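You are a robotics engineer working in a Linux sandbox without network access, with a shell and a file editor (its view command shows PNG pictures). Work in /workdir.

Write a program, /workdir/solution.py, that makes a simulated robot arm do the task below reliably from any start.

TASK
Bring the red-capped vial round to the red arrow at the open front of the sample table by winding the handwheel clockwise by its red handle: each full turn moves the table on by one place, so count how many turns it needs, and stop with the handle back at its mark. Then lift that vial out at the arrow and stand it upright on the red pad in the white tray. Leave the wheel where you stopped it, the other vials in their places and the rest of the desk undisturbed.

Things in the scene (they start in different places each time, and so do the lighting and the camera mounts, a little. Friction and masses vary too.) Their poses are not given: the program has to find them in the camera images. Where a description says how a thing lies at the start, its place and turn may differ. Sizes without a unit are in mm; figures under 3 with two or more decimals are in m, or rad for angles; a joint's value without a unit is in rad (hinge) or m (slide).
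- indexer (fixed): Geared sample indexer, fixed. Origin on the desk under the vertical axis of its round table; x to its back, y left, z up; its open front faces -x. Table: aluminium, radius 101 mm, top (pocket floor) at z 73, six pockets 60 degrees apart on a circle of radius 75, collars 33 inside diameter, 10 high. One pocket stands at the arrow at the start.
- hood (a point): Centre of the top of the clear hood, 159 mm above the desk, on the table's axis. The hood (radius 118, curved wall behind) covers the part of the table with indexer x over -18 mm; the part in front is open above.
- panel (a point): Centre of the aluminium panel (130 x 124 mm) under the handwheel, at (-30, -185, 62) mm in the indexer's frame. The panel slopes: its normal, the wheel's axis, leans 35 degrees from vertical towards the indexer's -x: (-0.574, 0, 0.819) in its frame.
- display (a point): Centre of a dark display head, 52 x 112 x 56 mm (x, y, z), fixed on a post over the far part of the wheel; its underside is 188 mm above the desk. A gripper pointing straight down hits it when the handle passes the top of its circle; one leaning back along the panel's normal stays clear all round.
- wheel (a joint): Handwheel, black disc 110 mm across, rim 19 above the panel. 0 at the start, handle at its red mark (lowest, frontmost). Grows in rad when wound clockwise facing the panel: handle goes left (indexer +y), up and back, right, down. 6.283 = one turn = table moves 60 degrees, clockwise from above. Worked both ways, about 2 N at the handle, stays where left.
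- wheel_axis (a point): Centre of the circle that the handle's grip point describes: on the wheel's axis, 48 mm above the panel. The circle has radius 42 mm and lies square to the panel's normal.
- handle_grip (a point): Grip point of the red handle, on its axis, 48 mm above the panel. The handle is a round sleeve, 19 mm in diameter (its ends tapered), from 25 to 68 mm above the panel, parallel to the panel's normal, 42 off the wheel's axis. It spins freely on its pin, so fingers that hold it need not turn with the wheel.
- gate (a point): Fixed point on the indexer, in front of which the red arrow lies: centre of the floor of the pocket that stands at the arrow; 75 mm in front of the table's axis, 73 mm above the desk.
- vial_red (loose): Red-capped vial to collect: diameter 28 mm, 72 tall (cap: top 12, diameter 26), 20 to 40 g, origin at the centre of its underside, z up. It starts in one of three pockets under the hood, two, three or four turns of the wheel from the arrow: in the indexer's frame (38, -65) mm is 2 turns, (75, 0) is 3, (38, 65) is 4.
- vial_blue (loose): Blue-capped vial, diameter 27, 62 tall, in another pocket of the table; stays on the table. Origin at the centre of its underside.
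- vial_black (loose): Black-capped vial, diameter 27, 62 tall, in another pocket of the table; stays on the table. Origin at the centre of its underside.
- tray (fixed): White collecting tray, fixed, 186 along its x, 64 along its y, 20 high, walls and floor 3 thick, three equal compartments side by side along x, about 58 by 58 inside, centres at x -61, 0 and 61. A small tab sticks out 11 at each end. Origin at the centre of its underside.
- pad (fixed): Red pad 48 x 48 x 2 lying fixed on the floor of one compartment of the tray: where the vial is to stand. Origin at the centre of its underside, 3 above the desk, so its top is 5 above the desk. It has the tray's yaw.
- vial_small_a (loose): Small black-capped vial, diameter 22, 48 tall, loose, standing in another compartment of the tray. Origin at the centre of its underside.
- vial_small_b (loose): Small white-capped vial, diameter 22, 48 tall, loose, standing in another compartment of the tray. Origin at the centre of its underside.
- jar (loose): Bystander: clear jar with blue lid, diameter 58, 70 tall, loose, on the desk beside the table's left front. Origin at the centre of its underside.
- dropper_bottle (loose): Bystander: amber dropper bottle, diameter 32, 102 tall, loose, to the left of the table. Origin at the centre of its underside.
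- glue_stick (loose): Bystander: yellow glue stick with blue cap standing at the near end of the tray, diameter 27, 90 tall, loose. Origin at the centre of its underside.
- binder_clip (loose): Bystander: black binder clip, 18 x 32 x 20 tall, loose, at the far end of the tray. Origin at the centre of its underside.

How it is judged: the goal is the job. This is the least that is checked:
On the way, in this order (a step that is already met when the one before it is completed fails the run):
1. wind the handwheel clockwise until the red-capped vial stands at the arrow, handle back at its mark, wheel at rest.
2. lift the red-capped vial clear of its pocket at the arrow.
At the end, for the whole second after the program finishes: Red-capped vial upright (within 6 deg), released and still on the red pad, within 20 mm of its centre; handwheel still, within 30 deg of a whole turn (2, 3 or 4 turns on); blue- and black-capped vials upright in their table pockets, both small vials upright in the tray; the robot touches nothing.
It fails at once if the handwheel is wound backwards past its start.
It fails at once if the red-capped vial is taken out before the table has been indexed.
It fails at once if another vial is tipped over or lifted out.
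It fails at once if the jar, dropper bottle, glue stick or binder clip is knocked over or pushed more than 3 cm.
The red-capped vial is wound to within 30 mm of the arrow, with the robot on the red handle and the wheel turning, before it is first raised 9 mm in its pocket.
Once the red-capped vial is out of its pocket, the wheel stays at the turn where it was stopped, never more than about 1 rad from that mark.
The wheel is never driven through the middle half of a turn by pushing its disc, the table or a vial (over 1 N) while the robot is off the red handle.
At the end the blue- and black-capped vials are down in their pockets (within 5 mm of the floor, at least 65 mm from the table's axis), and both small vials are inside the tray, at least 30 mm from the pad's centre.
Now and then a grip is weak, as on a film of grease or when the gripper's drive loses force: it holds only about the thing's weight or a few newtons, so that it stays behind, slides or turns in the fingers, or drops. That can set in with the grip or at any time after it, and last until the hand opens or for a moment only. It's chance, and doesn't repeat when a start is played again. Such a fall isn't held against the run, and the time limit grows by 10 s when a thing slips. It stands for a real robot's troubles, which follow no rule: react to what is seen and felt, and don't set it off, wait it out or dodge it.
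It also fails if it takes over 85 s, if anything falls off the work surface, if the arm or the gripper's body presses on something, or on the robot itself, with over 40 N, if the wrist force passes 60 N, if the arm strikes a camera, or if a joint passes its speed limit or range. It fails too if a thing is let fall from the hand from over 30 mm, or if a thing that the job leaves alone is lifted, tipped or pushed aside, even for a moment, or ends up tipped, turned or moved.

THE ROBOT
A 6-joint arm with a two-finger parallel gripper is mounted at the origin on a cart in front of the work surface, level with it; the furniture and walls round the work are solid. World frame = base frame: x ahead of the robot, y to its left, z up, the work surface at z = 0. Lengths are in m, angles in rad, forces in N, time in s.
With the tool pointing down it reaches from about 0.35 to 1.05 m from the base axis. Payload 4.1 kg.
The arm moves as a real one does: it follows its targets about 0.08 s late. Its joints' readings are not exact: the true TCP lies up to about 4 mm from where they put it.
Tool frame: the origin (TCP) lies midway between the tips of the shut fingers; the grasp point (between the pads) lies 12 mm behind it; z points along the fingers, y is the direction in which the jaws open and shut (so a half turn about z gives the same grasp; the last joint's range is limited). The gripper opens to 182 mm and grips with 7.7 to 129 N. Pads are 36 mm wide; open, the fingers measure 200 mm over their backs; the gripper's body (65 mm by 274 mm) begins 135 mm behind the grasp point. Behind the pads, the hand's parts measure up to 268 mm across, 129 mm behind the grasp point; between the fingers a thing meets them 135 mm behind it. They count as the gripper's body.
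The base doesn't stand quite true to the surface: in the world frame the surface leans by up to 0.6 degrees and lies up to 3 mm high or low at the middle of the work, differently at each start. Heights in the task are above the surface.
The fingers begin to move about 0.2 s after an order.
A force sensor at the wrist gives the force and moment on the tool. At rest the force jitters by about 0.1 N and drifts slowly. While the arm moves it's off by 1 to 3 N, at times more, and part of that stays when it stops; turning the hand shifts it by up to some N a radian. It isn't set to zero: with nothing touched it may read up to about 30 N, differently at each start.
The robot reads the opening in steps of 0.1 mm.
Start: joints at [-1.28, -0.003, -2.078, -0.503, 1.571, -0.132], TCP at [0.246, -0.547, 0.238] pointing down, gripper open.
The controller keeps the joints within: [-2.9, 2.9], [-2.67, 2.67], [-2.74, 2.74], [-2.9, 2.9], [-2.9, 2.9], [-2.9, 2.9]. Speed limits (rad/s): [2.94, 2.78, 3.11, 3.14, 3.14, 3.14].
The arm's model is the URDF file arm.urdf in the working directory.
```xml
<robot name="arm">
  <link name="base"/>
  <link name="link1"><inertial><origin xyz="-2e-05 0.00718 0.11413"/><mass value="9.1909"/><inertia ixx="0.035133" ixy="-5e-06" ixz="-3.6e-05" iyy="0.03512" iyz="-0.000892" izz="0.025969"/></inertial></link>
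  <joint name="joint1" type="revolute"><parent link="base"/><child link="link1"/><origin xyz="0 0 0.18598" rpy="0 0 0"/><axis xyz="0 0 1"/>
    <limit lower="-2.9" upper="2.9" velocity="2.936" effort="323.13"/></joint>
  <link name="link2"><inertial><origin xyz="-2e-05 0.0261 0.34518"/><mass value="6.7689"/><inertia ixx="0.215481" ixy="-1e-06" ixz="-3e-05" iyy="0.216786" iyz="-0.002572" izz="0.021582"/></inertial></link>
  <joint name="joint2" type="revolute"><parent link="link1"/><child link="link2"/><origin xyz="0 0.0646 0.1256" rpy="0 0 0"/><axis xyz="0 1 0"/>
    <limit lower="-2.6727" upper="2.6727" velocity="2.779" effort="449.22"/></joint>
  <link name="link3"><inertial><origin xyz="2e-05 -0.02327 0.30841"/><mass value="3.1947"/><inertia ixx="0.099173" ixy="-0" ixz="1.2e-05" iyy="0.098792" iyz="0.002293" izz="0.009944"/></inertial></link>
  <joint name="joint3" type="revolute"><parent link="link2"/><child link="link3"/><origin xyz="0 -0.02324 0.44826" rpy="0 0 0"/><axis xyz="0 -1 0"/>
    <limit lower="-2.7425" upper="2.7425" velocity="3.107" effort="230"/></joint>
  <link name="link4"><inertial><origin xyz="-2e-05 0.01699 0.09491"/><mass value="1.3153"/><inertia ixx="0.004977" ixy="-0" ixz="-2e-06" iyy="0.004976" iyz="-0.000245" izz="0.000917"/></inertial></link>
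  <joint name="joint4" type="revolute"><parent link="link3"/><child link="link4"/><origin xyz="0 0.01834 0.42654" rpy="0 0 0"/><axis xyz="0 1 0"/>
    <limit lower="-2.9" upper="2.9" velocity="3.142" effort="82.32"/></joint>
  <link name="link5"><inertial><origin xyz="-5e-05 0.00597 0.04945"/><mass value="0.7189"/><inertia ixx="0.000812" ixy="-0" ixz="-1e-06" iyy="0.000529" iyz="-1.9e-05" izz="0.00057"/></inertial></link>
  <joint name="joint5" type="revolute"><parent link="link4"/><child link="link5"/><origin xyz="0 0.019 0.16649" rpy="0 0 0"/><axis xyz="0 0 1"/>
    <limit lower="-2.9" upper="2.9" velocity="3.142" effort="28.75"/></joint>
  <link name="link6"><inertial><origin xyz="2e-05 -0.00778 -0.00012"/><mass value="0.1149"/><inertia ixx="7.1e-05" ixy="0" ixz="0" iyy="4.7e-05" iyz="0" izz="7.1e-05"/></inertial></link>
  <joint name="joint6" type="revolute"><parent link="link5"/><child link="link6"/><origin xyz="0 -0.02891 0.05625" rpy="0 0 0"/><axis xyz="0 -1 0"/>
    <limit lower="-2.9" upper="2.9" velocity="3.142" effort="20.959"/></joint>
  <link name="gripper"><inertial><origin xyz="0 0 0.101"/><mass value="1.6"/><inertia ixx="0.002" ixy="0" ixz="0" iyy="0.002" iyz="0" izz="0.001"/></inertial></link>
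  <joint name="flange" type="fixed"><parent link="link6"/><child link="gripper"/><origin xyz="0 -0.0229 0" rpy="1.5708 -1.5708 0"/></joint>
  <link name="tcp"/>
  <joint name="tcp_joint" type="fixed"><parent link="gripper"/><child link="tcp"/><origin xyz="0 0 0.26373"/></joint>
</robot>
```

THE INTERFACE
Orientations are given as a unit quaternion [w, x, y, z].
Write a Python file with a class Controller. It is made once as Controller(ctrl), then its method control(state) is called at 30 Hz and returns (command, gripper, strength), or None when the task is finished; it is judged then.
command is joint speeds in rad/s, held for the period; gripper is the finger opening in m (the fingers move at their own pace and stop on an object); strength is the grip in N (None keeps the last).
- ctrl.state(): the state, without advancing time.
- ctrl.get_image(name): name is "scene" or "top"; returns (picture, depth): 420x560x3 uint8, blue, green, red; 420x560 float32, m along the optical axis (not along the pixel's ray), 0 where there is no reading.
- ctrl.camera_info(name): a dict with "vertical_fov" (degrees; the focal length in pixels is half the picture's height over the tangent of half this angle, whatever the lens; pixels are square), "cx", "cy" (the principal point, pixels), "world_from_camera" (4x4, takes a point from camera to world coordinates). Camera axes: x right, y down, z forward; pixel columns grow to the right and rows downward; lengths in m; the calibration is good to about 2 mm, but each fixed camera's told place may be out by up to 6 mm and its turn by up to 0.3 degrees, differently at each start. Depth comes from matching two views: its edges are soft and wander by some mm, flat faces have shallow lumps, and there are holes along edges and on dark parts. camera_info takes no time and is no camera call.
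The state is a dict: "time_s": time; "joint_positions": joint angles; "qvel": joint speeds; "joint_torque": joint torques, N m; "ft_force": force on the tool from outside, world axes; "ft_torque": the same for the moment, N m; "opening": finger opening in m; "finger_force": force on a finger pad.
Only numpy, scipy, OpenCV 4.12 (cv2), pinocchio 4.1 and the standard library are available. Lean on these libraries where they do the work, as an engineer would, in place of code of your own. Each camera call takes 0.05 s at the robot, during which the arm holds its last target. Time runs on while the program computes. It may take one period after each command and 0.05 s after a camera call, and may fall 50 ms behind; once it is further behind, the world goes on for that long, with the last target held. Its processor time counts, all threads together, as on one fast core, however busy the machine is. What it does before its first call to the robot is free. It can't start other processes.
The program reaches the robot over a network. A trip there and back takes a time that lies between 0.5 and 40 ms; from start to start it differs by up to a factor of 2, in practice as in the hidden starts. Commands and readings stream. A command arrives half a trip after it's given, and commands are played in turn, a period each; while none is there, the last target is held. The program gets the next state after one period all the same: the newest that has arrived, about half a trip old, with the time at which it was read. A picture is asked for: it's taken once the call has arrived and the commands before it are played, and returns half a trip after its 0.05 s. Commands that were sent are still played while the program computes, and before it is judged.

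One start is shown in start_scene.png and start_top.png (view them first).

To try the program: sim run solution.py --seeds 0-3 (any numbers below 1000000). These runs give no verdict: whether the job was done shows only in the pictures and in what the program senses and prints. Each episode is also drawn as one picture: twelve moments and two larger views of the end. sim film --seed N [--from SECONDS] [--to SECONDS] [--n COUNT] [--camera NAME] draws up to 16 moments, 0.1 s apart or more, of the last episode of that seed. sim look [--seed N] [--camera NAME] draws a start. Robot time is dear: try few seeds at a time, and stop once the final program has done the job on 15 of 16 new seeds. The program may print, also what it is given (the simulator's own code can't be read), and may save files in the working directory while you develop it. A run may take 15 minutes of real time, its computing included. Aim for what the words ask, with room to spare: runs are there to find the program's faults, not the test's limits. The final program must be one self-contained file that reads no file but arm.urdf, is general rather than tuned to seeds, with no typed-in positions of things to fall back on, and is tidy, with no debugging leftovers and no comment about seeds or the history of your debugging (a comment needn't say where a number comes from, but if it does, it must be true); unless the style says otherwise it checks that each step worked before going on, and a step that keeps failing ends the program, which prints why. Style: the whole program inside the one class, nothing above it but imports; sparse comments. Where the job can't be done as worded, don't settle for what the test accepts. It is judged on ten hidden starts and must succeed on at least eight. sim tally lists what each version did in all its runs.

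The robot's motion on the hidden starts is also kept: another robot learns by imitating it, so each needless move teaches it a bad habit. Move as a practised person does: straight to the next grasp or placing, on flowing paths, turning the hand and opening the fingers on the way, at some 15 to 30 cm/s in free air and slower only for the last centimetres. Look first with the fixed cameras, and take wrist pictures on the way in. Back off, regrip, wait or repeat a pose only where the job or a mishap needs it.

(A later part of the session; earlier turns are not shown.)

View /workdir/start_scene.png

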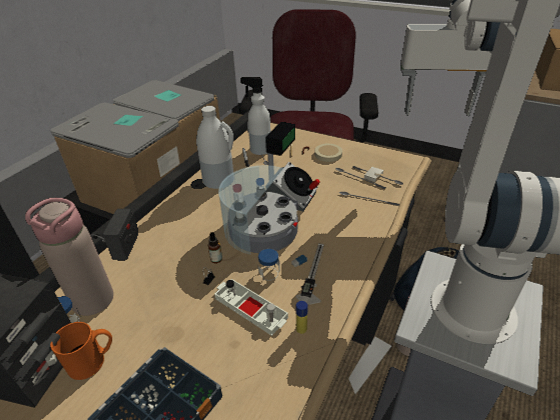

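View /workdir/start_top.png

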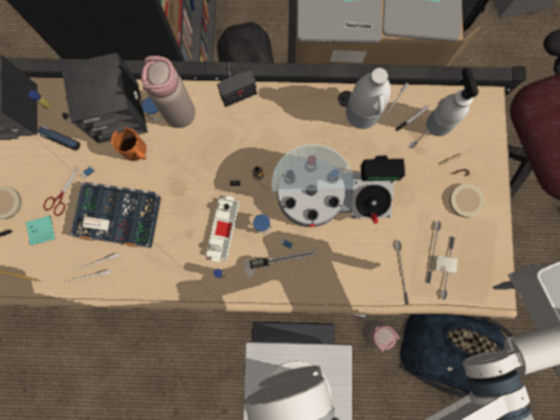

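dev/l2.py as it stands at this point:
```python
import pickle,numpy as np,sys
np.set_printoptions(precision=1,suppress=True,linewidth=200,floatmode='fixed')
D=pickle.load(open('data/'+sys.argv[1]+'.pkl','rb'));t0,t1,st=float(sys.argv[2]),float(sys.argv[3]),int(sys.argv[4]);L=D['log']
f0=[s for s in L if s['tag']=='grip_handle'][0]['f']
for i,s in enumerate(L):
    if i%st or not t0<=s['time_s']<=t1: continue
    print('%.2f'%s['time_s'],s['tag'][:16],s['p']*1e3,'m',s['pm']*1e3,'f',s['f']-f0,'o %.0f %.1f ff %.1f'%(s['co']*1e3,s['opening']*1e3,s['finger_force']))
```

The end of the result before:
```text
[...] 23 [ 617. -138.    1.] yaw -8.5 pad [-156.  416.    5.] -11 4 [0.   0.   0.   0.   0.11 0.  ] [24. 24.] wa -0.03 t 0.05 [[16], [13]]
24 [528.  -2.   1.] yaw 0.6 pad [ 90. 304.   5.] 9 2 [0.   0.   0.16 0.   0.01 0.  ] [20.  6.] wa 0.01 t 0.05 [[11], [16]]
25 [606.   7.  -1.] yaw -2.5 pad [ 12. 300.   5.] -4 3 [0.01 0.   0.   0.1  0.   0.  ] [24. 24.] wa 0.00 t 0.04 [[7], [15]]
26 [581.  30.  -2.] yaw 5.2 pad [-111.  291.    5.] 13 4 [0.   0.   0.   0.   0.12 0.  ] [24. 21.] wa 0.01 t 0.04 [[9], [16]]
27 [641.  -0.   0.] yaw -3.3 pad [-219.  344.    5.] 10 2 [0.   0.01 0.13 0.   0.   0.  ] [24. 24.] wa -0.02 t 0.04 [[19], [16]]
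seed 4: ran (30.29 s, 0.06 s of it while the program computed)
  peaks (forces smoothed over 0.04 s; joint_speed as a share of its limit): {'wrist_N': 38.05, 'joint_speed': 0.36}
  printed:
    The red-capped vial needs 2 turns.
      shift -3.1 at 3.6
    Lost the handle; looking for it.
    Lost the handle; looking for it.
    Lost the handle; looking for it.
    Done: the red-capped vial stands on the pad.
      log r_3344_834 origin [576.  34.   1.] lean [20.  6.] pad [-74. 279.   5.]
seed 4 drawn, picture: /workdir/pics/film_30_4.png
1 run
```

```bash
cd /workdir; python3 dev/l2.py r_3344_834 2 7 1;python3 dev/l2.py r_3344_834 7 31 6
```

View /workdir/pics/film_30_4.png

```text
2.01 move:grip_handle [ -95.8 -186.6  140.0] m [-101.5 -212.4  155.2] f [ 0.2 -0.5  2.1] o 60 59.9 ff 0.0
2.04 move:grip_handle [ -94.7 -183.0  136.1] m [ -98.8 -204.8  153.0] f [0.7 0.3 1.6] o 60 59.9 ff 0.0
2.08 move:grip_handle [ -93.9 -180.5  131.7] m [ -96.4 -197.9  150.5] f [1.8 1.8 2.3] o 60 59.9 ff 0.0
2.11 move:grip_handle [ -93.4 -179.1  127.0] m [ -94.3 -192.1  147.5] f [0.3 1.2 1.9] o 60 59.9 ff 0.0
2.14 move:grip_handle [ -93.2 -178.3  122.0] m [ -92.6 -187.5  144.2] f [-0.1  3.5  1.5] o 60 59.9 ff 0.0
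2.17 move:grip_handle [ -93.1 -178.1  116.9] m [ -91.3 -184.1  140.2] f [0.6 1.2 2.4] o 60 59.9 ff 0.0
2.21 move:grip_handle [ -93.1 -178.0  112.0] m [ -90.4 -181.9  135.8] f [0.0 1.3 2.2] o 60 59.9 ff 0.0
2.24 move:grip_handle [ -93.1 -178.0  107.2] m [ -90.0 -180.6  130.8] f [0.4 0.4 0.9] o 60 59.9 ff 0.0
2.27 move:grip_handle [ -93.1 -178.0  102.8] m [ -90.0 -180.0  125.6] f [-0.1  0.4  0.2] o 60 59.9 ff 0.0
2.31 move:grip_handle [ -93.1 -178.0   98.6] m [ -90.2 -179.9  120.1] f [0.1 0.6 0.1] o 60 59.9 ff 0.0
2.34 move:grip_handle [ -93.1 -178.0   94.9] m [ -90.5 -179.8  114.8] f [ 0.4 -0.3  0.0] o 60 59.9 ff 0.0
2.38 move:grip_handle [ -93.1 -178.0   91.5] m [ -90.9 -179.6  109.6] f [ 1.4 -0.6 -0.8] o 60 59.9 ff 0.0
2.41 move:grip_handle [ -93.1 -178.0   88.5] m [ -91.2 -179.5  104.7] f [ 0.1 -0.5 -1.1] o 60 59.9 ff 0.0
2.44 move:grip_handle [ -93.1 -178.0   85.9] m [ -91.5 -179.4  100.3] f [ 0.4 -0.7 -0.0] o 60 59.9 ff 0.0
2.48 move:grip_handle [ -93.1 -178.0   83.7] m [ -91.6 -179.3   96.4] f [ 0.5 -0.8  0.1] o 60 59.9 ff 0.0
2.51 move:grip_handle [ -93.1 -178.0   82.0] m [ -91.8 -179.3   92.9] f [ 0.1 -1.0 -0.5] o 60 59.9 ff 0.0
2.54 move:grip_handle [ -93.1 -178.0   80.7] m [ -91.9 -179.2   89.9] f [-0.3 -0.5 -0.1] o 60 59.9 ff 0.0
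2.58 move:grip_handle [ -93.1 -178.0   79.8] m [ -91.9 -179.2   87.3] f [ 0.7 -0.3 -0.4] o 60 59.9 ff 0.0
2.61 move:grip_handle [ -93.1 -178.0   79.2] m [ -92.0 -179.1   85.2] f [ 0.2 -0.5  0.3] o 60 59.9 ff 0.0
2.64 move:grip_handle [ -93.1 -178.0   79.0] m [ -92.1 -179.1   83.5] f [ 0.1 -0.4  0.7] o 60 59.9 ff 0.0
2.67 move:grip_handle [ -93.1 -178.0   78.9] m [ -92.1 -179.1   82.3] f [ 0.6 -0.4  0.4] o 60 59.9 ff 0.0
2.71 move:grip_handle [ -93.1 -178.0   78.8] m [ -92.1 -179.1   81.4] f [ 0.4 -0.2 -0.3] o 60 59.9 ff 0.0
2.74 move:grip_handle [ -93.1 -178.0   78.8] m [ -92.2 -179.1   80.9] f [-0.2  0.1 -0.0] o 60 59.9 ff 0.0
2.77 grip_handle [ -93.1 -178.0   78.8] m [ -92.1 -179.1   80.7] f [0.0 0.0 0.0] o 57 59.9 ff 0.0
2.81 grip_handle [ -93.1 -178.0   78.8] m [ -92.0 -179.1   80.7] f [ 0.3 -0.1  0.3] o 55 59.9 ff 0.0
2.84 grip_handle [ -93.1 -178.0   78.8] m [ -91.9 -179.2   80.8] f [0.6 0.1 0.5] o 52 59.9 ff 0.0
2.88 grip_handle [ -93.1 -178.0   78.8] m [ -91.9 -179.2   80.9] f [ 0.4 -0.4  0.5] o 50 59.9 ff 0.0
2.91 grip_handle [ -93.1 -178.0   78.8] m [ -91.8 -179.2   80.9] f [0.3 0.0 0.7] o 47 59.9 ff 0.0
2.94 grip_handle [ -93.1 -178.0   78.8] m [ -91.8 -179.2   80.9] f [0.5 0.2 0.4] o 45 59.9 ff 0.0
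2.98 grip_handle [ -93.1 -178.0   78.8] m [ -91.8 -179.2   81.0] f [0.5 0.1 0.4] o 42 59.9 ff 0.0
3.01 grip_handle [ -93.1 -178.0   78.8] m [ -91.7 -179.2   81.0] f [0.4 0.0 0.4] o 40 59.0 ff 0.0
3.04 grip_handle [ -93.1 -178.0   78.8] m [ -91.7 -179.2   81.0] f [ 0.3 -0.3  0.4] o 37 57.2 ff 0.0
3.08 grip_handle [ -93.1 -178.0   78.8] m [ -91.8 -179.2   80.8] f [ 0.7 -0.1  0.6] o 35 55.1 ff 0.0
3.11 grip_handle [ -93.1 -178.0   78.8] m [ -91.9 -179.2   80.6] f [ 0.2 -0.2  0.6] o 32 52.9 ff 0.0
3.14 grip_handle [ -93.1 -178.0   78.8] m [ -92.0 -179.1   80.4] f [ 0.2 -0.1  0.7] o 30 50.4 ff 0.0
3.17 grip_handle [ -93.1 -178.0   78.8] m [ -92.1 -179.1   80.2] f [ 0.3 -0.0  0.6] o 27 48.0 ff 0.0
3.21 grip_handle [ -93.1 -178.0   78.8] m [ -92.1 -179.1   80.1] f [ 0.8 -0.1  0.6] o 25 45.5 ff 0.0
3.24 grip_handle [ -93.1 -178.0   78.8] m [ -92.1 -179.1   80.0] f [ 0.5 -0.1  0.2] o 22 43.1 ff 0.0
3.27 grip_handle [ -93.1 -178.0   78.8] m [ -92.2 -179.0   79.8] f [ 0.6 -0.2  0.4] o 20 40.5 ff 0.0
3.31 grip_handle [ -93.1 -178.0   78.8] m [ -92.3 -179.1   79.8] f [ 0.9 -1.4  0.6] o 17 38.0 ff 1.3
3.34 grip_handle [ -93.1 -178.0   78.8] m [ -92.2 -179.1   79.8] f [ 0.6 -1.3  1.0] o 15 35.5 ff 0.8
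3.38 grip_handle [ -93.1 -178.0   78.8] m [ -92.2 -179.1   79.7] f [ 0.9 -1.4  0.8] o 12 33.0 ff 0.9
3.41 grip_handle [ -93.1 -178.0   78.8] m [ -92.2 -179.1   79.7] f [ 1.0 -1.9  0.8] o 10 30.6 ff 1.0
3.44 grip_handle [ -93.1 -178.0   78.8] m [ -92.2 -179.1   79.7] f [ 1.2 -2.3  0.5] o 7 28.1 ff 1.0
3.48 grip_handle [ -93.1 -178.0   78.8] m [ -92.2 -179.1   79.7] f [ 1.0 -2.3  0.2] o 5 25.6 ff 1.0
3.51 grip_handle [ -93.1 -178.0   78.8] m [ -92.3 -179.1   79.7] f [ 1.5 -2.3  1.0] o 2 23.0 ff 1.0
3.54 grip_handle [ -93.1 -178.0   78.8] m [ -92.6 -179.0   79.5] f [ 1.4 -2.0 -0.3] o 0 20.5 ff 1.0
3.58 grip_handle [ -93.1 -178.0   78.8] m [ -92.7 -178.7   79.3] f [ 4.7 -1.2  1.5] o 0 18.5 ff 19.4
3.61 wind [ -93.1 -174.7   78.9] m [ -92.6 -175.4   79.4] f [ 2.4 -1.5  0.8] o 0 18.5 ff 20.0
3.64 wind [ -93.0 -174.2   78.9] m [ -92.6 -175.3   79.4] f [ 2.8 -1.9  0.5] o 0 18.5 ff 20.0
3.67 wind [ -92.8 -173.5   79.0] m [ -92.6 -175.3   79.5] f [ 0.7 -1.4 -3.0] o 0 18.5 ff 20.0
3.71 wind [ -92.6 -172.6   79.2] m [ -92.6 -175.3   79.5] f [ 3.1 -1.5 -4.2] o 0 18.5 ff 20.0
3.74 wind [ -92.3 -171.5   79.3] m [ -92.6 -175.0   79.5] f [ 5.4 -3.1 -2.7] o 0 18.5 ff 20.0
3.77 wind [ -91.9 -170.2   79.6] m [ -92.5 -174.5   79.5] f [ 3.9 -3.1 -0.1] o 0 18.5 ff 20.0
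3.81 wind [ -91.4 -168.7   80.0] m [ -92.3 -173.8   79.6] f [ 2.0 -3.9  1.3] o 0 18.5 ff 20.0
3.84 wind [ -90.8 -167.0   80.4] m [ -92.0 -172.8   79.7] f [ 0.1 -3.4  2.7] o 0 18.5 ff 20.0
3.88 wind [ -90.0 -165.1   81.0] m [ -91.6 -171.6   80.0] f [-0.5 -3.0  1.1] o 0 18.5 ff 20.0
3.91 wind [ -89.1 -163.1   81.6] m [ -91.2 -170.1   80.3] f [ 0.2 -3.8 -0.6] o 0 18.5 ff 20.0
3.94 wind [ -87.9 -160.9   82.4] m [ -90.6 -168.4   80.8] f [ 1.7 -4.1 -2.3] o 0 18.5 ff 20.0
3.98 wind [ -86.6 -158.7   83.3] m [ -89.9 -166.6   81.2] f [ 3.8 -4.9 -4.4] o 0 18.5 ff 20.0
4.01 wind [ -85.1 -156.7   84.3] m [ -89.1 -164.7   81.9] f [ 5.6 -4.7 -7.8] o 0 18.5 ff 20.0
4.04 wind [ -83.8 -155.0   85.2] m [ -88.0 -162.5   82.6] f [ 6.7 -6.0 -9.6] o 0 18.5 ff 20.0
4.08 wind [ -82.2 -153.2   86.3] m [ -86.6 -160.2   83.6] f [ 6.8 -4.7 -9.1] o 0 18.5 ff 20.0
4.11 wind [ -80.5 -151.6   87.4] m [ -85.2 -158.1   84.5] f [ 7.6 -5.5 -8.4] o 0 18.5 ff 20.0
4.14 wind [ -78.6 -150.0   88.7] m [ -83.8 -156.2   85.5] f [ 7.2 -6.3 -7.8] o 0 18.5 ff 20.0
4.17 wind [ -76.5 -148.5   90.2] m [ -82.3 -154.5   86.5] f [ 6.5 -7.9 -6.5] o 0 18.5 ff 20.0
4.21 wind [ -74.2 -147.1   91.8] m [ -80.6 -152.8   87.7] f [ 6.2 -6.3 -6.5] o 0 18.5 ff 20.0
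4.24 wind [ -71.8 -145.8   93.4] m [ -78.9 -151.3   88.8] f [ 5.3 -7.3 -7.3] o 0 18.5 ff 20.0
4.28 wind [ -69.2 -144.8   95.2] m [ -77.0 -149.8   90.2] f [ 4.8 -6.2 -7.8] o 0 18.5 ff 20.0
4.31 wind [ -66.4 -144.0   97.1] m [ -74.9 -148.3   91.7] f [ 4.1 -7.1 -7.6] o 0 18.5 ff 20.0
4.34 wind [ -63.6 -143.5   99.1] m [ -72.6 -147.1   93.2] f [ 4.0 -6.7 -7.9] o 0 18.5 ff 20.0
4.38 wind [ -60.5 -143.2  101.2] m [ -70.2 -146.0   94.9] f [ 3.2 -6.7 -6.9] o 0 18.5 ff 20.0
4.41 wind [ -57.3 -143.3  103.4] m [ -67.7 -145.1   96.7] f [ 2.3 -7.7 -5.5] o 0 18.5 ff 20.0
4.44 wind [ -54.0 -143.8  105.7] m [ -65.0 -144.4   98.5] f [ 2.1 -8.0 -6.4] o 0 18.5 ff 20.0
4.47 wind [ -50.7 -144.7  108.0] m [ -62.3 -144.0  100.4] f [ 0.7 -7.0 -6.9] o 0 18.5 ff 20.0
4.51 wind [ -47.2 -146.1  110.4] m [ -59.5 -143.8  102.3] f [ 1.1 -7.0 -6.2] o 0 18.5 ff 20.0
4.54 wind [ -44.2 -147.8  112.5] m [ -56.6 -143.9  104.3] f [-0.4 -8.7 -7.0] o 0 18.5 ff 20.0
4.58 wind [ -41.7 -149.6  114.3] m [ -53.9 -144.2  106.2] f [ -1.7 -10.9  -6.7] o 0 18.5 ff 20.0
4.61 wind [ -39.6 -151.4  115.7] m [ -51.3 -144.7  107.9] f [ -3.0 -15.7  -5.8] o 0 18.5 ff 20.0
4.64 wind [ -37.9 -153.2  116.9] m [ -49.0 -145.4  109.4] f [ -7.4 -16.6  -2.2] o 0 18.5 ff 20.0
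4.67 wind [ -36.6 -154.7  117.9] m [ -46.9 -146.3  110.8] f [-12.1 -15.0   3.5] o 0 18.5 ff 20.0
4.71 wind [ -35.7 -156.0  118.6] m [ -45.0 -147.2  111.9] f [-15.7 -14.1   8.1] o 0 18.5 ff 20.1
4.74 wind [ -35.0 -157.0  119.1] m [ -43.4 -148.1  112.9] f [-17.2 -11.9  11.6] o 0 18.5 ff 20.1
4.78 wind [ -34.7 -157.7  119.4] m [ -42.1 -149.0  113.8] f [-17.4 -10.4  12.7] o 0 18.5 ff 20.0
4.81 wind [ -34.4 -158.3  119.8] m [ -41.0 -149.8  114.5] f [-16.2  -8.8  12.5] o 0 18.5 ff 20.0
4.84 wind [ -33.9 -159.2  120.2] m [ -40.3 -150.5  115.1] f [-14.5  -6.3  11.5] o 0 18.5 ff 20.0
4.88 wind [ -33.3 -160.2  120.6] m [ -39.8 -150.9  115.5] f [-12.5  -5.3   8.9] o 0 18.5 ff 20.0
4.91 wind [ -32.6 -161.4  121.1] m [ -39.4 -151.4  115.8] f [-10.0  -5.3   4.3] o 0 18.5 ff 20.0
4.94 wind [ -31.9 -162.8  121.7] m [ -39.0 -151.7  116.2] f [-7.8 -4.7  0.9] o 0 18.5 ff 20.0
4.97 wind [ -31.0 -164.4  122.3] m [ -38.6 -152.2  116.6] f [-5.3 -4.1 -2.4] o 0 18.5 ff 20.0
5.01 wind [ -30.2 -166.3  122.9] m [ -38.1 -152.8  116.9] f [-3.8 -2.5 -3.8] o 0 18.5 ff 20.0
5.04 wind [ -29.3 -168.5  123.5] m [ -37.4 -153.4  117.4] f [-2.2 -1.1 -3.9] o 0 18.5 ff 20.0
5.08 wind [ -28.4 -170.9  124.1] m [ -36.7 -154.3  117.9] f [-1.4  2.0 -3.1] o 0 18.5 ff 20.0
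5.11 wind [ -27.6 -173.5  124.7] m [ -35.8 -155.4  118.5] f [-0.4  4.7 -2.9] o 0 18.5 ff 20.0
5.14 wind [ -26.8 -176.5  125.2] m [ -34.5 -157.1  119.5] f [ 1.5  8.0 -0.9] o 0 18.5 ff 20.0
5.17 wind [ -26.2 -179.7  125.7] m [ -32.8 -159.7  120.7] f [3.8 8.1 0.5] o 0 18.5 ff 20.0
5.21 wind [ -25.8 -183.2  126.0] m [ -31.0 -162.6  122.0] f [6.3 7.8 0.1] o 0 18.5 ff 20.0
5.24 wind [ -25.6 -186.9  126.1] m [ -29.5 -165.8  123.1] f [8.0 8.2 1.0] o 0 18.5 ff 20.0
5.28 wind [ -25.7 -190.9  126.0] m [ -28.2 -169.1  124.0] f [8.5 7.7 3.6] o 0 18.5 ff 20.0
5.31 wind [ -26.0 -194.6  125.8] m [ -27.1 -172.6  124.8] f [10.0  7.9  4.7] o 0 18.5 ff 20.0
5.34 wind [ -26.7 -198.5  125.3] m [ -26.3 -176.3  125.5] f [11.3  6.5  1.7] o 0 18.5 ff 20.0
5.38 wind [ -27.6 -201.8  124.6] m [ -25.7 -180.6  126.1] f [14.6  5.4 -8.2] o 0 18.5 ff 19.9
5.41 wind [ -28.5 -204.7  123.9] m [ -25.5 -185.0  126.4] f [ 20.3   3.5 -10.8] o 0 18.5 ff 19.9
5.44 wind [ -29.5 -207.3  123.2] m [ -25.6 -189.0  126.2] f [17.2  2.4  1.1] o 0 18.5 ff 20.0
5.47 wind [ -30.7 -210.0  122.3] m [ -25.8 -193.2  125.8] f [ 9.3  0.4 12.8] o 0 18.5 ff 20.0
5.51 wind [ -32.0 -212.2  121.5] m [ -26.4 -197.2  125.2] f [-1.2  0.0 23.5] o 0 18.5 ff 20.0
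5.54 wind [ -33.1 -214.0  120.8] m [ -27.2 -200.6  124.5] f [-7.0 -1.4 29.1] o 0 18.5 ff 20.0
5.58 wind [ -34.1 -215.4  120.3] m [ -28.2 -203.6  123.8] f [-7.4 -2.0 31.8] o 0 18.5 ff 20.0
5.61 wind [ -34.8 -216.4  119.9] m [ -29.3 -206.2  123.1] f [-5.5 -3.4 29.2] o 0 18.5 ff 20.0
5.64 wind [ -35.3 -217.0  119.6] m [ -30.4 -208.3  122.5] f [-2.3 -4.0 24.7] o 0 18.5 ff 20.0
5.67 wind [ -35.9 -217.8  119.3] m [ -31.4 -210.0  121.9] f [ 1.7 -6.6 20.2] o 0 18.5 ff 20.0
5.71 wind [ -36.6 -218.8  118.8] m [ -32.2 -211.3  121.5] f [ 4.7 -7.2 15.8] o 0 18.5 ff 20.0
5.74 wind [ -37.5 -219.8  118.2] m [ -32.9 -212.1  121.1] f [ 7.4 -8.3 13.4] o 0 18.5 ff 20.0
5.78 wind [ -38.6 -221.0  117.5] m [ -33.4 -212.8  120.7] f [ 7.0 -9.4 14.2] o 0 18.5 ff 20.0
5.81 wind [ -39.9 -222.2  116.6] m [ -33.9 -213.6  120.4] f [ 7.0 -9.6 16.3] o 0 18.5 ff 20.0
5.84 wind [ -40.8 -223.1  116.0] m [ -34.5 -214.4  119.9] f [  4.9 -10.4  18.5] o 0 18.5 ff 20.0
5.88 wind [ -41.5 -223.8  115.6] m [ -35.2 -215.4  119.4] f [  4.2 -10.7  20.1] o 0 18.5 ff 20.0
5.91 wind [ -42.3 -224.4  115.1] m [ -36.3 -216.7  118.7] f [  2.0 -10.7  19.3] o 0 18.5 ff 20.0
5.94 wind [ -43.2 -225.2  114.5] m [ -37.4 -217.9  117.9] f [  2.4 -11.1  17.1] o 0 18.5 ff 20.0
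5.97 wind [ -44.3 -225.9  113.8] m [ -38.4 -218.8  117.3] f [  4.6 -12.0  14.8] o 0 18.5 ff 20.0
6.01 wind [ -45.6 -226.8  112.9] m [ -39.4 -219.7  116.6] f [  4.9 -12.7  13.8] o 0 18.5 ff 20.0
6.04 wind [ -47.1 -227.6  111.9] m [ -40.4 -220.5  115.9] f [  4.9 -12.5  13.9] o 0 18.5 ff 20.0
6.08 wind [ -48.4 -228.3  111.1] m [ -41.5 -221.4  115.1] f [  3.2 -12.9  15.8] o 0 18.5 ff 20.0
6.11 wind [ -49.4 -228.8  110.4] m [ -42.8 -222.3  114.2] f [  1.2 -13.3  16.9] o 0 18.5 ff 20.0
6.14 wind [ -50.5 -229.3  109.7] m [ -44.2 -223.3  113.2] f [  0.2 -13.6  16.3] o 0 18.5 ff 20.0
6.17 wind [ -51.8 -229.7  108.9] m [ -45.6 -224.1  112.2] f [  0.3 -13.4  14.3] o 0 18.5 ff 20.0
6.21 wind [ -53.3 -230.2  107.8] m [ -46.9 -224.8  111.4] f [  1.2 -13.0  13.4] o 0 18.5 ff 20.0
6.24 wind [ -55.0 -230.6  106.7] m [ -48.3 -225.4  110.4] f [  0.7 -14.3  12.9] o 0 18.5 ff 20.0
6.28 wind [ -56.4 -230.9  105.7] m [ -49.7 -225.9  109.5] f [ -0.5 -15.1  13.1] o 0 18.5 ff 20.0
6.31 wind [ -57.6 -231.1  104.9] m [ -51.2 -226.5  108.3] f [ -1.9 -15.6  13.8] o 0 18.5 ff 20.1
6.34 wind [ -58.8 -231.2  104.2] m [ -52.9 -227.0  107.1] f [ -3.8 -14.5  14.2] o 0 18.5 ff 20.0
6.38 wind [ -60.2 -231.3  103.3] m [ -54.5 -227.3  106.0] f [ -3.9 -13.9  13.3] o 0 18.5 ff 20.0
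6.41 wind [ -61.7 -231.2  102.2] m [ -55.8 -227.5  105.1] f [ -2.4 -13.6  11.8] o 0 18.5 ff 20.1
6.44 wind [ -63.5 -231.1  101.1] m [ -57.1 -227.7  104.3] f [ -3.3 -13.7  10.5] o 0 18.5 ff 20.0
6.47 wind [ -65.2 -230.9   99.9] m [ -58.5 -227.8  103.3] f [ -4.2 -14.2  11.0] o 0 18.5 ff 20.1
6.51 wind [ -67.0 -230.5   98.7] m [ -59.9 -227.8  102.2] f [ -5.1 -12.3  12.0] o 0 18.5 ff 20.1
6.54 wind [ -68.7 -230.0   97.6] m [ -61.5 -227.8  101.1] f [ -5.8 -10.8  13.5] o 0 18.5 ff 20.1
6.58 wind [ -70.5 -229.4   96.4] m [ -63.0 -227.7  100.0] f [-7.2 -9.3 12.9] o 0 18.5 ff 20.1
6.61 wind [ -72.4 -228.5   95.1] m [ -64.6 -227.5   98.9] f [-7.1 -8.1 12.8] o 0 18.5 ff 20.0
6.64 wind [ -74.4 -227.4   93.7] m [ -66.1 -227.2   97.8] f [-5.8 -6.4 11.6] o 0 18.5 ff 20.1
6.67 wind [ -76.5 -226.0   92.3] m [ -67.6 -226.9   96.8] f [-4.6 -4.1 10.7] o 0 18.5 ff 20.0
6.71 wind [ -78.7 -224.3   90.8] m [ -69.1 -226.5   95.7] f [-3.8 -1.1 10.3] o 0 18.5 ff 20.0
6.74 wind [ -80.9 -222.1   89.3] m [ -70.7 -226.0   94.6] f [-3.0  2.2 10.2] o 0 18.5 ff 20.0
6.78 wind [ -83.1 -219.7   87.8] m [ -72.3 -225.3   93.5] f [-1.5  2.3  8.1] o 0 18.5 ff 20.0
6.81 wind [ -85.2 -216.8   86.3] m [ -74.0 -224.3   92.4] f [-0.9  2.1  6.3] o 0 18.5 ff 20.0
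6.84 wind [ -87.2 -213.5   85.0] m [ -75.7 -223.2   91.2] f [2.1 0.0 4.1] o 0 18.5 ff 20.0
6.88 wind [ -89.1 -209.8   83.7] m [ -77.5 -221.9   90.1] f [ 2.7 -2.8  0.1] o 0 18.5 ff 20.0
6.91 wind [ -90.7 -205.6   82.5] m [ -79.5 -220.2   88.8] f [ 5.3 -4.7 -1.7] o 0 18.5 ff 20.0
6.94 wind [ -91.9 -201.1   81.6] m [ -81.9 -217.9   87.2] f [ 5.3 -6.6 -5.3] o 0 18.5 ff 20.0
6.97 wind [ -92.7 -197.0   81.0] m [ -84.4 -214.8   85.6] f [  6.1 -10.9 -11.9] o 0 18.5 ff 20.0
7.11 wind [ -93.3 -184.6   80.4] m [ -92.0 -198.3   80.1] f [ -8.0  -8.6 -15.4] o 0 18.5 ff 20.0
7.31 wind [ -90.3 -170.8   82.8] m [ -92.9 -179.7   78.9] f [-14.1  -2.0   8.2] o 0 18.5 ff 20.0
7.51 wind [ -83.9 -159.6   87.3] m [ -89.5 -166.5   81.9] f [  6.8   3.1 -33.9] o 0 18.5 ff 19.9
7.83 release [ -83.3 -159.0   87.6] m [ -84.2 -157.4   86.5] f [  0.3   8.7 -12.5] o 60 18.9 ff 5.1
8.03 move:index_table [ -83.7 -159.0   88.4] m [ -82.4 -158.1   88.4] f [ 0.4 -0.1  0.4] o 60 55.7 ff 0.0
8.22 move:index_table [ -92.4 -159.0  106.4] m [ -83.7 -157.8   91.8] f [ 1.9 -0.3 -1.0] o 60 59.9 ff 0.0
8.43 move:index_table [-109.3 -159.0  141.7] m [ -97.2 -154.4  119.6] f [-1.6  0.3 -0.7] o 60 59.9 ff 0.0
8.62 move:index_table [-124.8 -159.0  173.9] m [-115.8 -153.4  156.5] f [ 0.0 -1.3  0.3] o 60 59.9 ff 0.0
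8.82 move:index_table [-129.2 -159.0  183.1] m [-128.7 -153.6  180.7] f [0.0 0.1 1.6] o 60 59.9 ff 0.0
9.14 move:grip_handle [-128.4 -158.8  177.6] m [-129.3 -157.5  182.9] f [ 1.0 -0.8  1.7] o 60 59.9 ff 0.0
9.34 move:grip_handle [-120.1 -157.8  142.3] m [-119.2 -160.7  174.9] f [ 1.0 -0.4  4.3] o 60 59.9 ff 0.0
9.54 move:grip_handle [-103.7 -157.5  111.8] m [-109.7 -163.2  131.3] f [ 0.2 -0.8  0.8] o 60 59.9 ff 0.0
9.74 move:grip_handle [ -90.2 -157.5   92.6] m [-100.6 -161.6   98.7] f [ 0.3 -1.0  0.6] o 60 59.9 ff 0.0
9.94 move:grip_handle [ -84.9 -157.5   85.0] m [ -90.0 -161.8   84.1] f [ 0.9 -0.7 -0.1] o 60 59.9 ff 0.0
10.14 grip_handle [ -84.7 -157.5   84.7] m [ -85.6 -159.8   83.5] f [ 0.6 -0.1  0.8] o 55 59.9 ff 0.0
10.34 grip_handle [ -84.7 -157.5   84.7] m [ -85.1 -157.9   83.9] f [ 0.2 -0.6  0.2] o 40 59.0 ff 0.0
10.54 grip_handle [ -84.7 -157.5   84.7] m [ -84.9 -157.5   84.1] f [ 0.1 -0.5  0.5] o 25 45.5 ff 0.0
10.74 grip_handle [ -84.7 -157.5   84.7] m [ -84.5 -157.5   84.9] f [ 0.1 -0.6  0.1] o 10 30.6 ff 0.0
10.94 wind [ -84.6 -157.3   84.8] m [ -84.4 -157.5   85.1] f [-1.1  1.8  0.8] o 0 18.5 ff 20.0
11.14 wind [ -81.0 -152.8   87.3] m [ -83.4 -156.4   85.9] f [ -0.2   3.6 -11.6] o 0 18.5 ff 20.0
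11.34 wind [ -79.3 -151.0   88.1] m [ -78.7 -151.5   90.0] f [ 14.0   7.6 -33.0] o 0 18.5 ff 20.0
11.66 release [ -79.3 -151.0   88.1] m [ -76.7 -151.7   91.9] f [1.7 0.1 1.4] o 60 28.7 ff 0.0
11.86 move:index_table [ -81.1 -151.0   91.7] m [ -76.6 -151.7   91.9] f [0.6 0.0 0.2] o 60 58.9 ff 0.0
12.06 move:index_table [ -93.8 -151.0  118.2] m [ -81.4 -150.6   99.2] f [ 0.0 -0.6 -1.8] o 60 59.9 ff 0.0
12.26 move:index_table [-111.1 -151.0  154.1] m [ -94.9 -148.7  136.6] f [0.7 1.8 0.3] o 60 59.9 ff 0.0
12.46 move:index_table [-123.6 -151.0  180.2] m [-115.4 -148.2  170.0] f [-0.3 -0.3  0.5] o 60 59.9 ff 0.0
12.66 move:grip_handle [-125.2 -151.0  183.6] m [-122.9 -148.9  186.9] f [ 0.1 -0.5  1.8] o 60 59.9 ff 0.0
12.97 move:grip_handle [-121.9 -150.9  169.4] m [-124.4 -150.7  182.6] f [-1.2  0.1 -0.8] o 60 59.9 ff 0.0
13.18 move:grip_handle [-108.2 -150.8  132.6] m [-109.6 -154.6  163.9] f [1.3 0.6 0.3] o 60 59.9 ff 0.0
13.38 move:grip_handle [ -91.4 -150.7  107.3] m [ -99.5 -156.5  120.9] f [-0.3  0.5  0.7] o 60 59.9 ff 0.0
13.57 move:grip_handle [ -81.0 -150.7   92.4] m [ -89.2 -155.5   95.8] f [ 0.2  0.2 -0.7] o 60 59.9 ff 0.0
13.78 move:grip_handle [ -78.6 -150.7   89.0] m [ -81.2 -154.7   86.9] f [ 0.1 -0.7 -0.6] o 60 59.9 ff 0.0
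13.97 grip_handle [ -78.6 -150.7   89.0] m [ -78.9 -151.7   88.1] f [0.2 0.2 0.6] o 47 59.9 ff 0.0
14.18 grip_handle [ -78.6 -150.7   89.0] m [ -78.6 -150.3   88.4] f [ 0.8 -0.2  0.4] o 32 52.9 ff 0.0
14.38 grip_handle [ -78.6 -150.7   89.0] m [ -78.4 -150.1   88.6] f [ 0.2 -0.3  0.1] o 17 38.0 ff 0.0
14.57 grip_handle [ -78.6 -150.7   89.0] m [ -78.1 -150.2   89.4] f [ 0.4 -0.2  0.3] o 2 23.0 ff 0.0
14.78 wind [ -77.0 -149.4   90.1] m [ -78.1 -150.8   89.5] f [ 3.1  0.2 -4.4] o 0 18.5 ff 19.9
14.97 wind [ -73.5 -146.9   92.1] m [ -74.5 -148.3   93.1] f [ 17.9   5.4 -33.0] o 0 18.5 ff 20.0
15.18 wind [ -71.4 -145.6   92.9] m [ -71.8 -146.9   94.7] f [  9.7   5.5 -21.0] o 0 18.5 ff 20.0
15.38 wind [ -65.2 -142.9   97.0] m [ -68.3 -145.5   97.1] f [  8.0   5.3 -17.3] o 0 18.5 ff 20.0
15.57 wind [ -54.9 -142.1  103.8] m [ -60.7 -144.1  102.5] f [  7.1   1.8 -14.9] o 0 18.5 ff 20.0
15.78 wind [ -42.8 -146.6  112.1] m [ -49.5 -145.7  110.3] f [  3.1 -10.1 -13.5] o 0 18.5 ff 20.0
15.97 wind [ -38.9 -150.9  114.9] m [ -41.4 -149.8  115.6] f [-12.1 -13.3  -0.5] o 0 18.5 ff 20.0
16.18 wind [ -34.1 -157.4  118.4] m [ -38.4 -152.6  118.0] f [ -6.1 -11.2 -12.3] o 0 18.5 ff 20.0
16.38 wind [ -28.0 -170.7  122.7] m [ -32.5 -159.8  122.0] f [-10.7  -5.4  -5.6] o 0 18.5 ff 20.0
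16.57 wind [ -25.9 -187.3  124.4] m [ -26.7 -173.5  126.0] f [-9.6 -1.5  0.2] o 0 18.5 ff 20.0
16.77 wind [ -31.3 -208.7  120.7] m [ -25.7 -191.1  127.0] f [-1.7  4.1 -3.5] o 0 18.5 ff 20.0
16.98 release [ -34.3 -213.9  118.6] m [ -31.3 -210.7  122.6] f [-22.7   6.3  18.3] o 60 18.5 ff 20.0
17.29 move:index_table [ -34.4 -213.9  118.7] m [ -31.5 -211.9  122.1] f [0.2 0.2 0.8] o 60 43.7 ff 0.0
17.49 move:index_table [ -39.0 -213.9  128.2] m [ -33.4 -213.1  120.6] f [ 0.9  0.0 -0.9] o 60 59.7 ff 0.0
17.69 move:index_table [ -54.6 -213.9  160.7] m [ -39.6 -215.7  141.5] f [ 1.7  0.3 -0.3] o 60 59.9 ff 0.0
17.89 move:index_table [ -71.5 -213.9  195.8] m [ -56.3 -216.1  181.3] f [-0.5  1.5  0.0] o 60 59.9 ff 0.0
18.09 move:index_table [ -79.9 -213.9  213.4] m [ -73.4 -215.3  212.9] f [ 0.7 -1.1  2.1] o 60 59.9 ff 0.0
18.41 move:grip_handle [ -80.0 -213.9  213.0] m [ -79.3 -214.3  216.7] f [-0.1 -0.9  0.8] o 60 59.9 ff 0.0
18.61 move:grip_handle [ -73.0 -213.5  188.0] m [ -75.2 -216.0  212.4] f [-0.2 -0.2  2.9] o 60 59.9 ff 0.0
18.81 move:grip_handle [ -56.5 -213.2  154.3] m [ -62.6 -219.8  178.3] f [-0.6 -1.7 -1.9] o 60 59.9 ff 0.0
19.01 move:grip_handle [ -41.4 -213.2  132.5] m [ -52.8 -215.8  139.4] f [ 0.5  0.2 -0.8] o 60 59.9 ff 0.0
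19.21 move:grip_handle [ -34.0 -213.2  122.0] m [ -40.2 -215.9  122.1] f [ 0.1 -0.8  0.2] o 60 59.9 ff 0.0
19.41 grip_handle [ -33.2 -213.2  120.8] m [ -34.7 -215.4  118.9] f [-0.1 -0.6  0.1] o 57 59.9 ff 0.0
19.61 grip_handle [ -33.2 -213.2  120.8] m [ -33.6 -213.5  119.9] f [ 0.2 -0.1  0.4] o 42 59.9 ff 0.0
19.81 grip_handle [ -33.2 -213.2  120.8] m [ -33.4 -213.0  120.1] f [-0.1  0.0  0.3] o 27 48.0 ff 0.0
20.01 grip_handle [ -33.2 -213.2  120.8] m [ -33.3 -213.0  120.2] f [ 0.2 -0.1  0.4] o 12 33.0 ff 0.0
20.21 grip_handle [ -33.2 -213.2  120.8] m [ -33.1 -213.1  120.9] f [-0.8  1.0 -4.8] o 0 18.6 ff 19.6
20.41 wind [ -36.1 -216.6  118.8] m [ -33.1 -213.1  121.1] f [  3.1   2.9 -14.3] o 0 18.5 ff 20.0
20.61 wind [ -43.7 -223.2  113.1] m [ -34.5 -214.6  120.3] f [13.1 -1.8 -8.4] o 0 18.6 ff 20.0
20.81 wind [ -50.1 -226.6  108.4] m [ -40.8 -220.9  116.1] f [14.1 -6.4 -9.0] o 0 18.6 ff 19.9
21.01 wind [ -60.0 -228.3  101.4] m [ -48.0 -225.3  111.1] f [ 7.0 -9.8  0.6] o 0 18.6 ff 20.0
21.21 wind [ -68.9 -226.9   95.1] m [ -58.1 -227.6  104.3] f [  7.3 -13.8  -4.3] o 0 18.6 ff 20.0
21.41 wind [ -80.2 -219.5   87.3] m [ -66.5 -227.1   98.3] f [ 0.5 -3.5  3.8] o 0 18.5 ff 20.0
21.61 wind [ -89.6 -204.7   80.8] m [ -78.0 -220.9   90.5] f [ -0.8 -18.9 -10.6] o 0 18.6 ff 20.0
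21.81 wind [ -92.2 -199.3   79.1] m [ -87.5 -209.1   83.6] f [-20.0 -14.9  -3.9] o 0 18.6 ff 20.0
22.01 wind [ -93.9 -195.4   78.3] m [ -89.6 -204.5   82.0] f [-19.1 -11.2  -3.7] o 0 18.6 ff 20.0
22.21 wind [ -95.2 -190.1   77.6] m [ -91.4 -199.5   80.8] f [-16.5  -8.9  -7.4] o 0 18.5 ff 20.0
22.52 release [ -95.3 -189.9   77.5] m [ -92.0 -194.7   80.4] f [ 2.1 -1.7  3.4] o 60 21.5 ff 0.0
22.72 move:collect_via [ -95.3 -189.9   79.8] m [ -91.4 -193.2   80.7] f [-0.0 -0.5  0.1] o 60 57.5 ff 0.0
22.92 move:collect_via [ -95.3 -189.6  107.0] m [ -96.0 -191.0   85.8] f [ 1.1 -0.9 -1.7] o 60 59.9 ff 0.0
23.12 move:collect_via [ -92.1 -171.0  141.7] m [ -99.9 -185.1  119.3] f [-1.5 -2.4 -0.4] o 60 59.9 ff 0.0
23.32 move:collect_via [ -83.8 -122.2  162.1] m [ -91.1 -151.1  151.0] f [ 1.3 -1.3  0.3] o 60 59.9 ff 0.0
23.52 move:collect_via [-76.5 -70.8 177.7] m [-83.0 -98.3 167.9] f [ 0.4 -0.3 -0.1] o 60 59.9 ff 0.0
23.72 move:collect_via [-75.0 -23.5 180.1] m [-75.3 -48.0 183.5] f [ 1.9 -0.6  1.9] o 60 59.9 ff 0.0
23.92 move:collect_via [-75.0  -0.9 163.2] m [-78.4  -7.2 177.2] f [ 0.6 -0.5 -1.3] o 60 59.9 ff 0.0
24.12 move:collect_via [-75.0   0.0 135.8] m [-71.0   3.7 158.2] f [ 1.9 -0.3  0.7] o 60 59.9 ff 0.0
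24.32 move:collect_via [-75.0   0.0 122.5] m [-73.7   3.5 131.7] f [ 0.6 -0.1 -0.5] o 60 59.9 ff 0.0
24.52 grip_vial [-75.0   0.0 121.0] m [-74.0   2.2 123.3] f [ 0.4 -0.0 -0.6] o 0 59.9 ff 0.0
24.72 grip_vial [-75.0   0.0 121.0] m [-73.9   1.7 123.1] f [ 0.8 -0.1  0.7] o 0 59.9 ff 0.0
24.92 grip_vial [-75.0   0.0 121.0] m [-74.3   1.2 122.3] f [ 0.7 -1.7  2.0] o 0 27.6 ff 14.9
25.12 carry [-75.0   0.0 123.8] m [-74.2   1.2 122.2] f [ 0.7 -1.2  4.6] o 0 27.6 ff 14.9
25.32 carry [-75.0   0.0 140.3] m [-79.2   0.6 123.1] f [ 1.7 -3.3 -2.9] o 0 27.6 ff 14.9
25.52 carry [-77.1  12.5 162.2] m [-80.2   0.6 145.1] f [ 0.7 -1.5 -0.7] o 0 27.5 ff 14.9
25.72 carry [-84.6  57.7 166.0] m [-79.9  22.4 164.0] f [ 1.4 -1.6 -1.1] o 0 27.5 ff 14.9
25.92 carry [-91.8 109.4 165.9] m [-88.3  73.1 166.2] f [ 0.7 -0.9  0.6] o 0 27.5 ff 14.9
26.12 carry [-89.1 163.6 164.6] m [-93.2 125.0 164.7] f [-1.2 -0.5  2.4] o 0 27.5 ff 14.9
26.32 carry [-81.8 219.1 162.9] m [-87.1 179.4 162.5] f [-1.3 -0.9 -0.6] o 0 27.5 ff 14.9
26.52 carry [-75.4 267.1 156.0] m [-77.4 234.7 161.5] f [-0.6 -0.7  0.6] o 0 27.5 ff 14.9
26.72 carry [-73.7 279.4 124.5] m [-72.6 270.5 146.3] f [2.4 1.4 2.3] o 0 27.5 ff 14.9
26.92 carry [-73.7 279.4  88.9] m [-67.5 276.5 113.6] f [0.6 0.4 1.0] o 0 27.5 ff 14.9
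27.12 carry [-73.7 279.4  67.0] m [-69.1 275.4  81.1] f [-0.2  0.6 -1.3] o 0 27.5 ff 14.9
27.32 carry [-73.7 279.4  56.6] m [-69.6 276.3  63.1] f [ 1.3  0.2 -0.7] o 0 27.5 ff 14.9
27.52 carry [-73.7 279.4  52.5] m [-72.1 278.7  55.8] f [ 0.7 -0.3  0.2] o 0 27.5 ff 14.9
27.72 release [-73.7 279.4  54.1] m [-71.4 280.1  54.2] f [ 2.7 -1.4 14.4] o 55 27.5 ff 15.0
28.02 move:collect_via [-73.7 279.4  56.4] m [-71.9 279.9  53.9] f [0.9 0.1 0.9] o 55 52.0 ff 0.0
28.23 move:collect_via [-73.7 279.4  83.8] m [-76.3 277.7  59.3] f [ 0.2 -0.1 -1.4] o 55 55.0 ff 0.0
28.43 move:collect_via [-73.7 279.4 127.4] m [-79.8 275.6  95.4] f [2.0 1.3 0.8] o 55 55.0 ff 0.0
28.62 move:collect_via [-73.7 279.4 159.7] m [-77.9 277.0 140.8] f [1.0 0.4 1.6] o 55 55.0 ff 0.0
```

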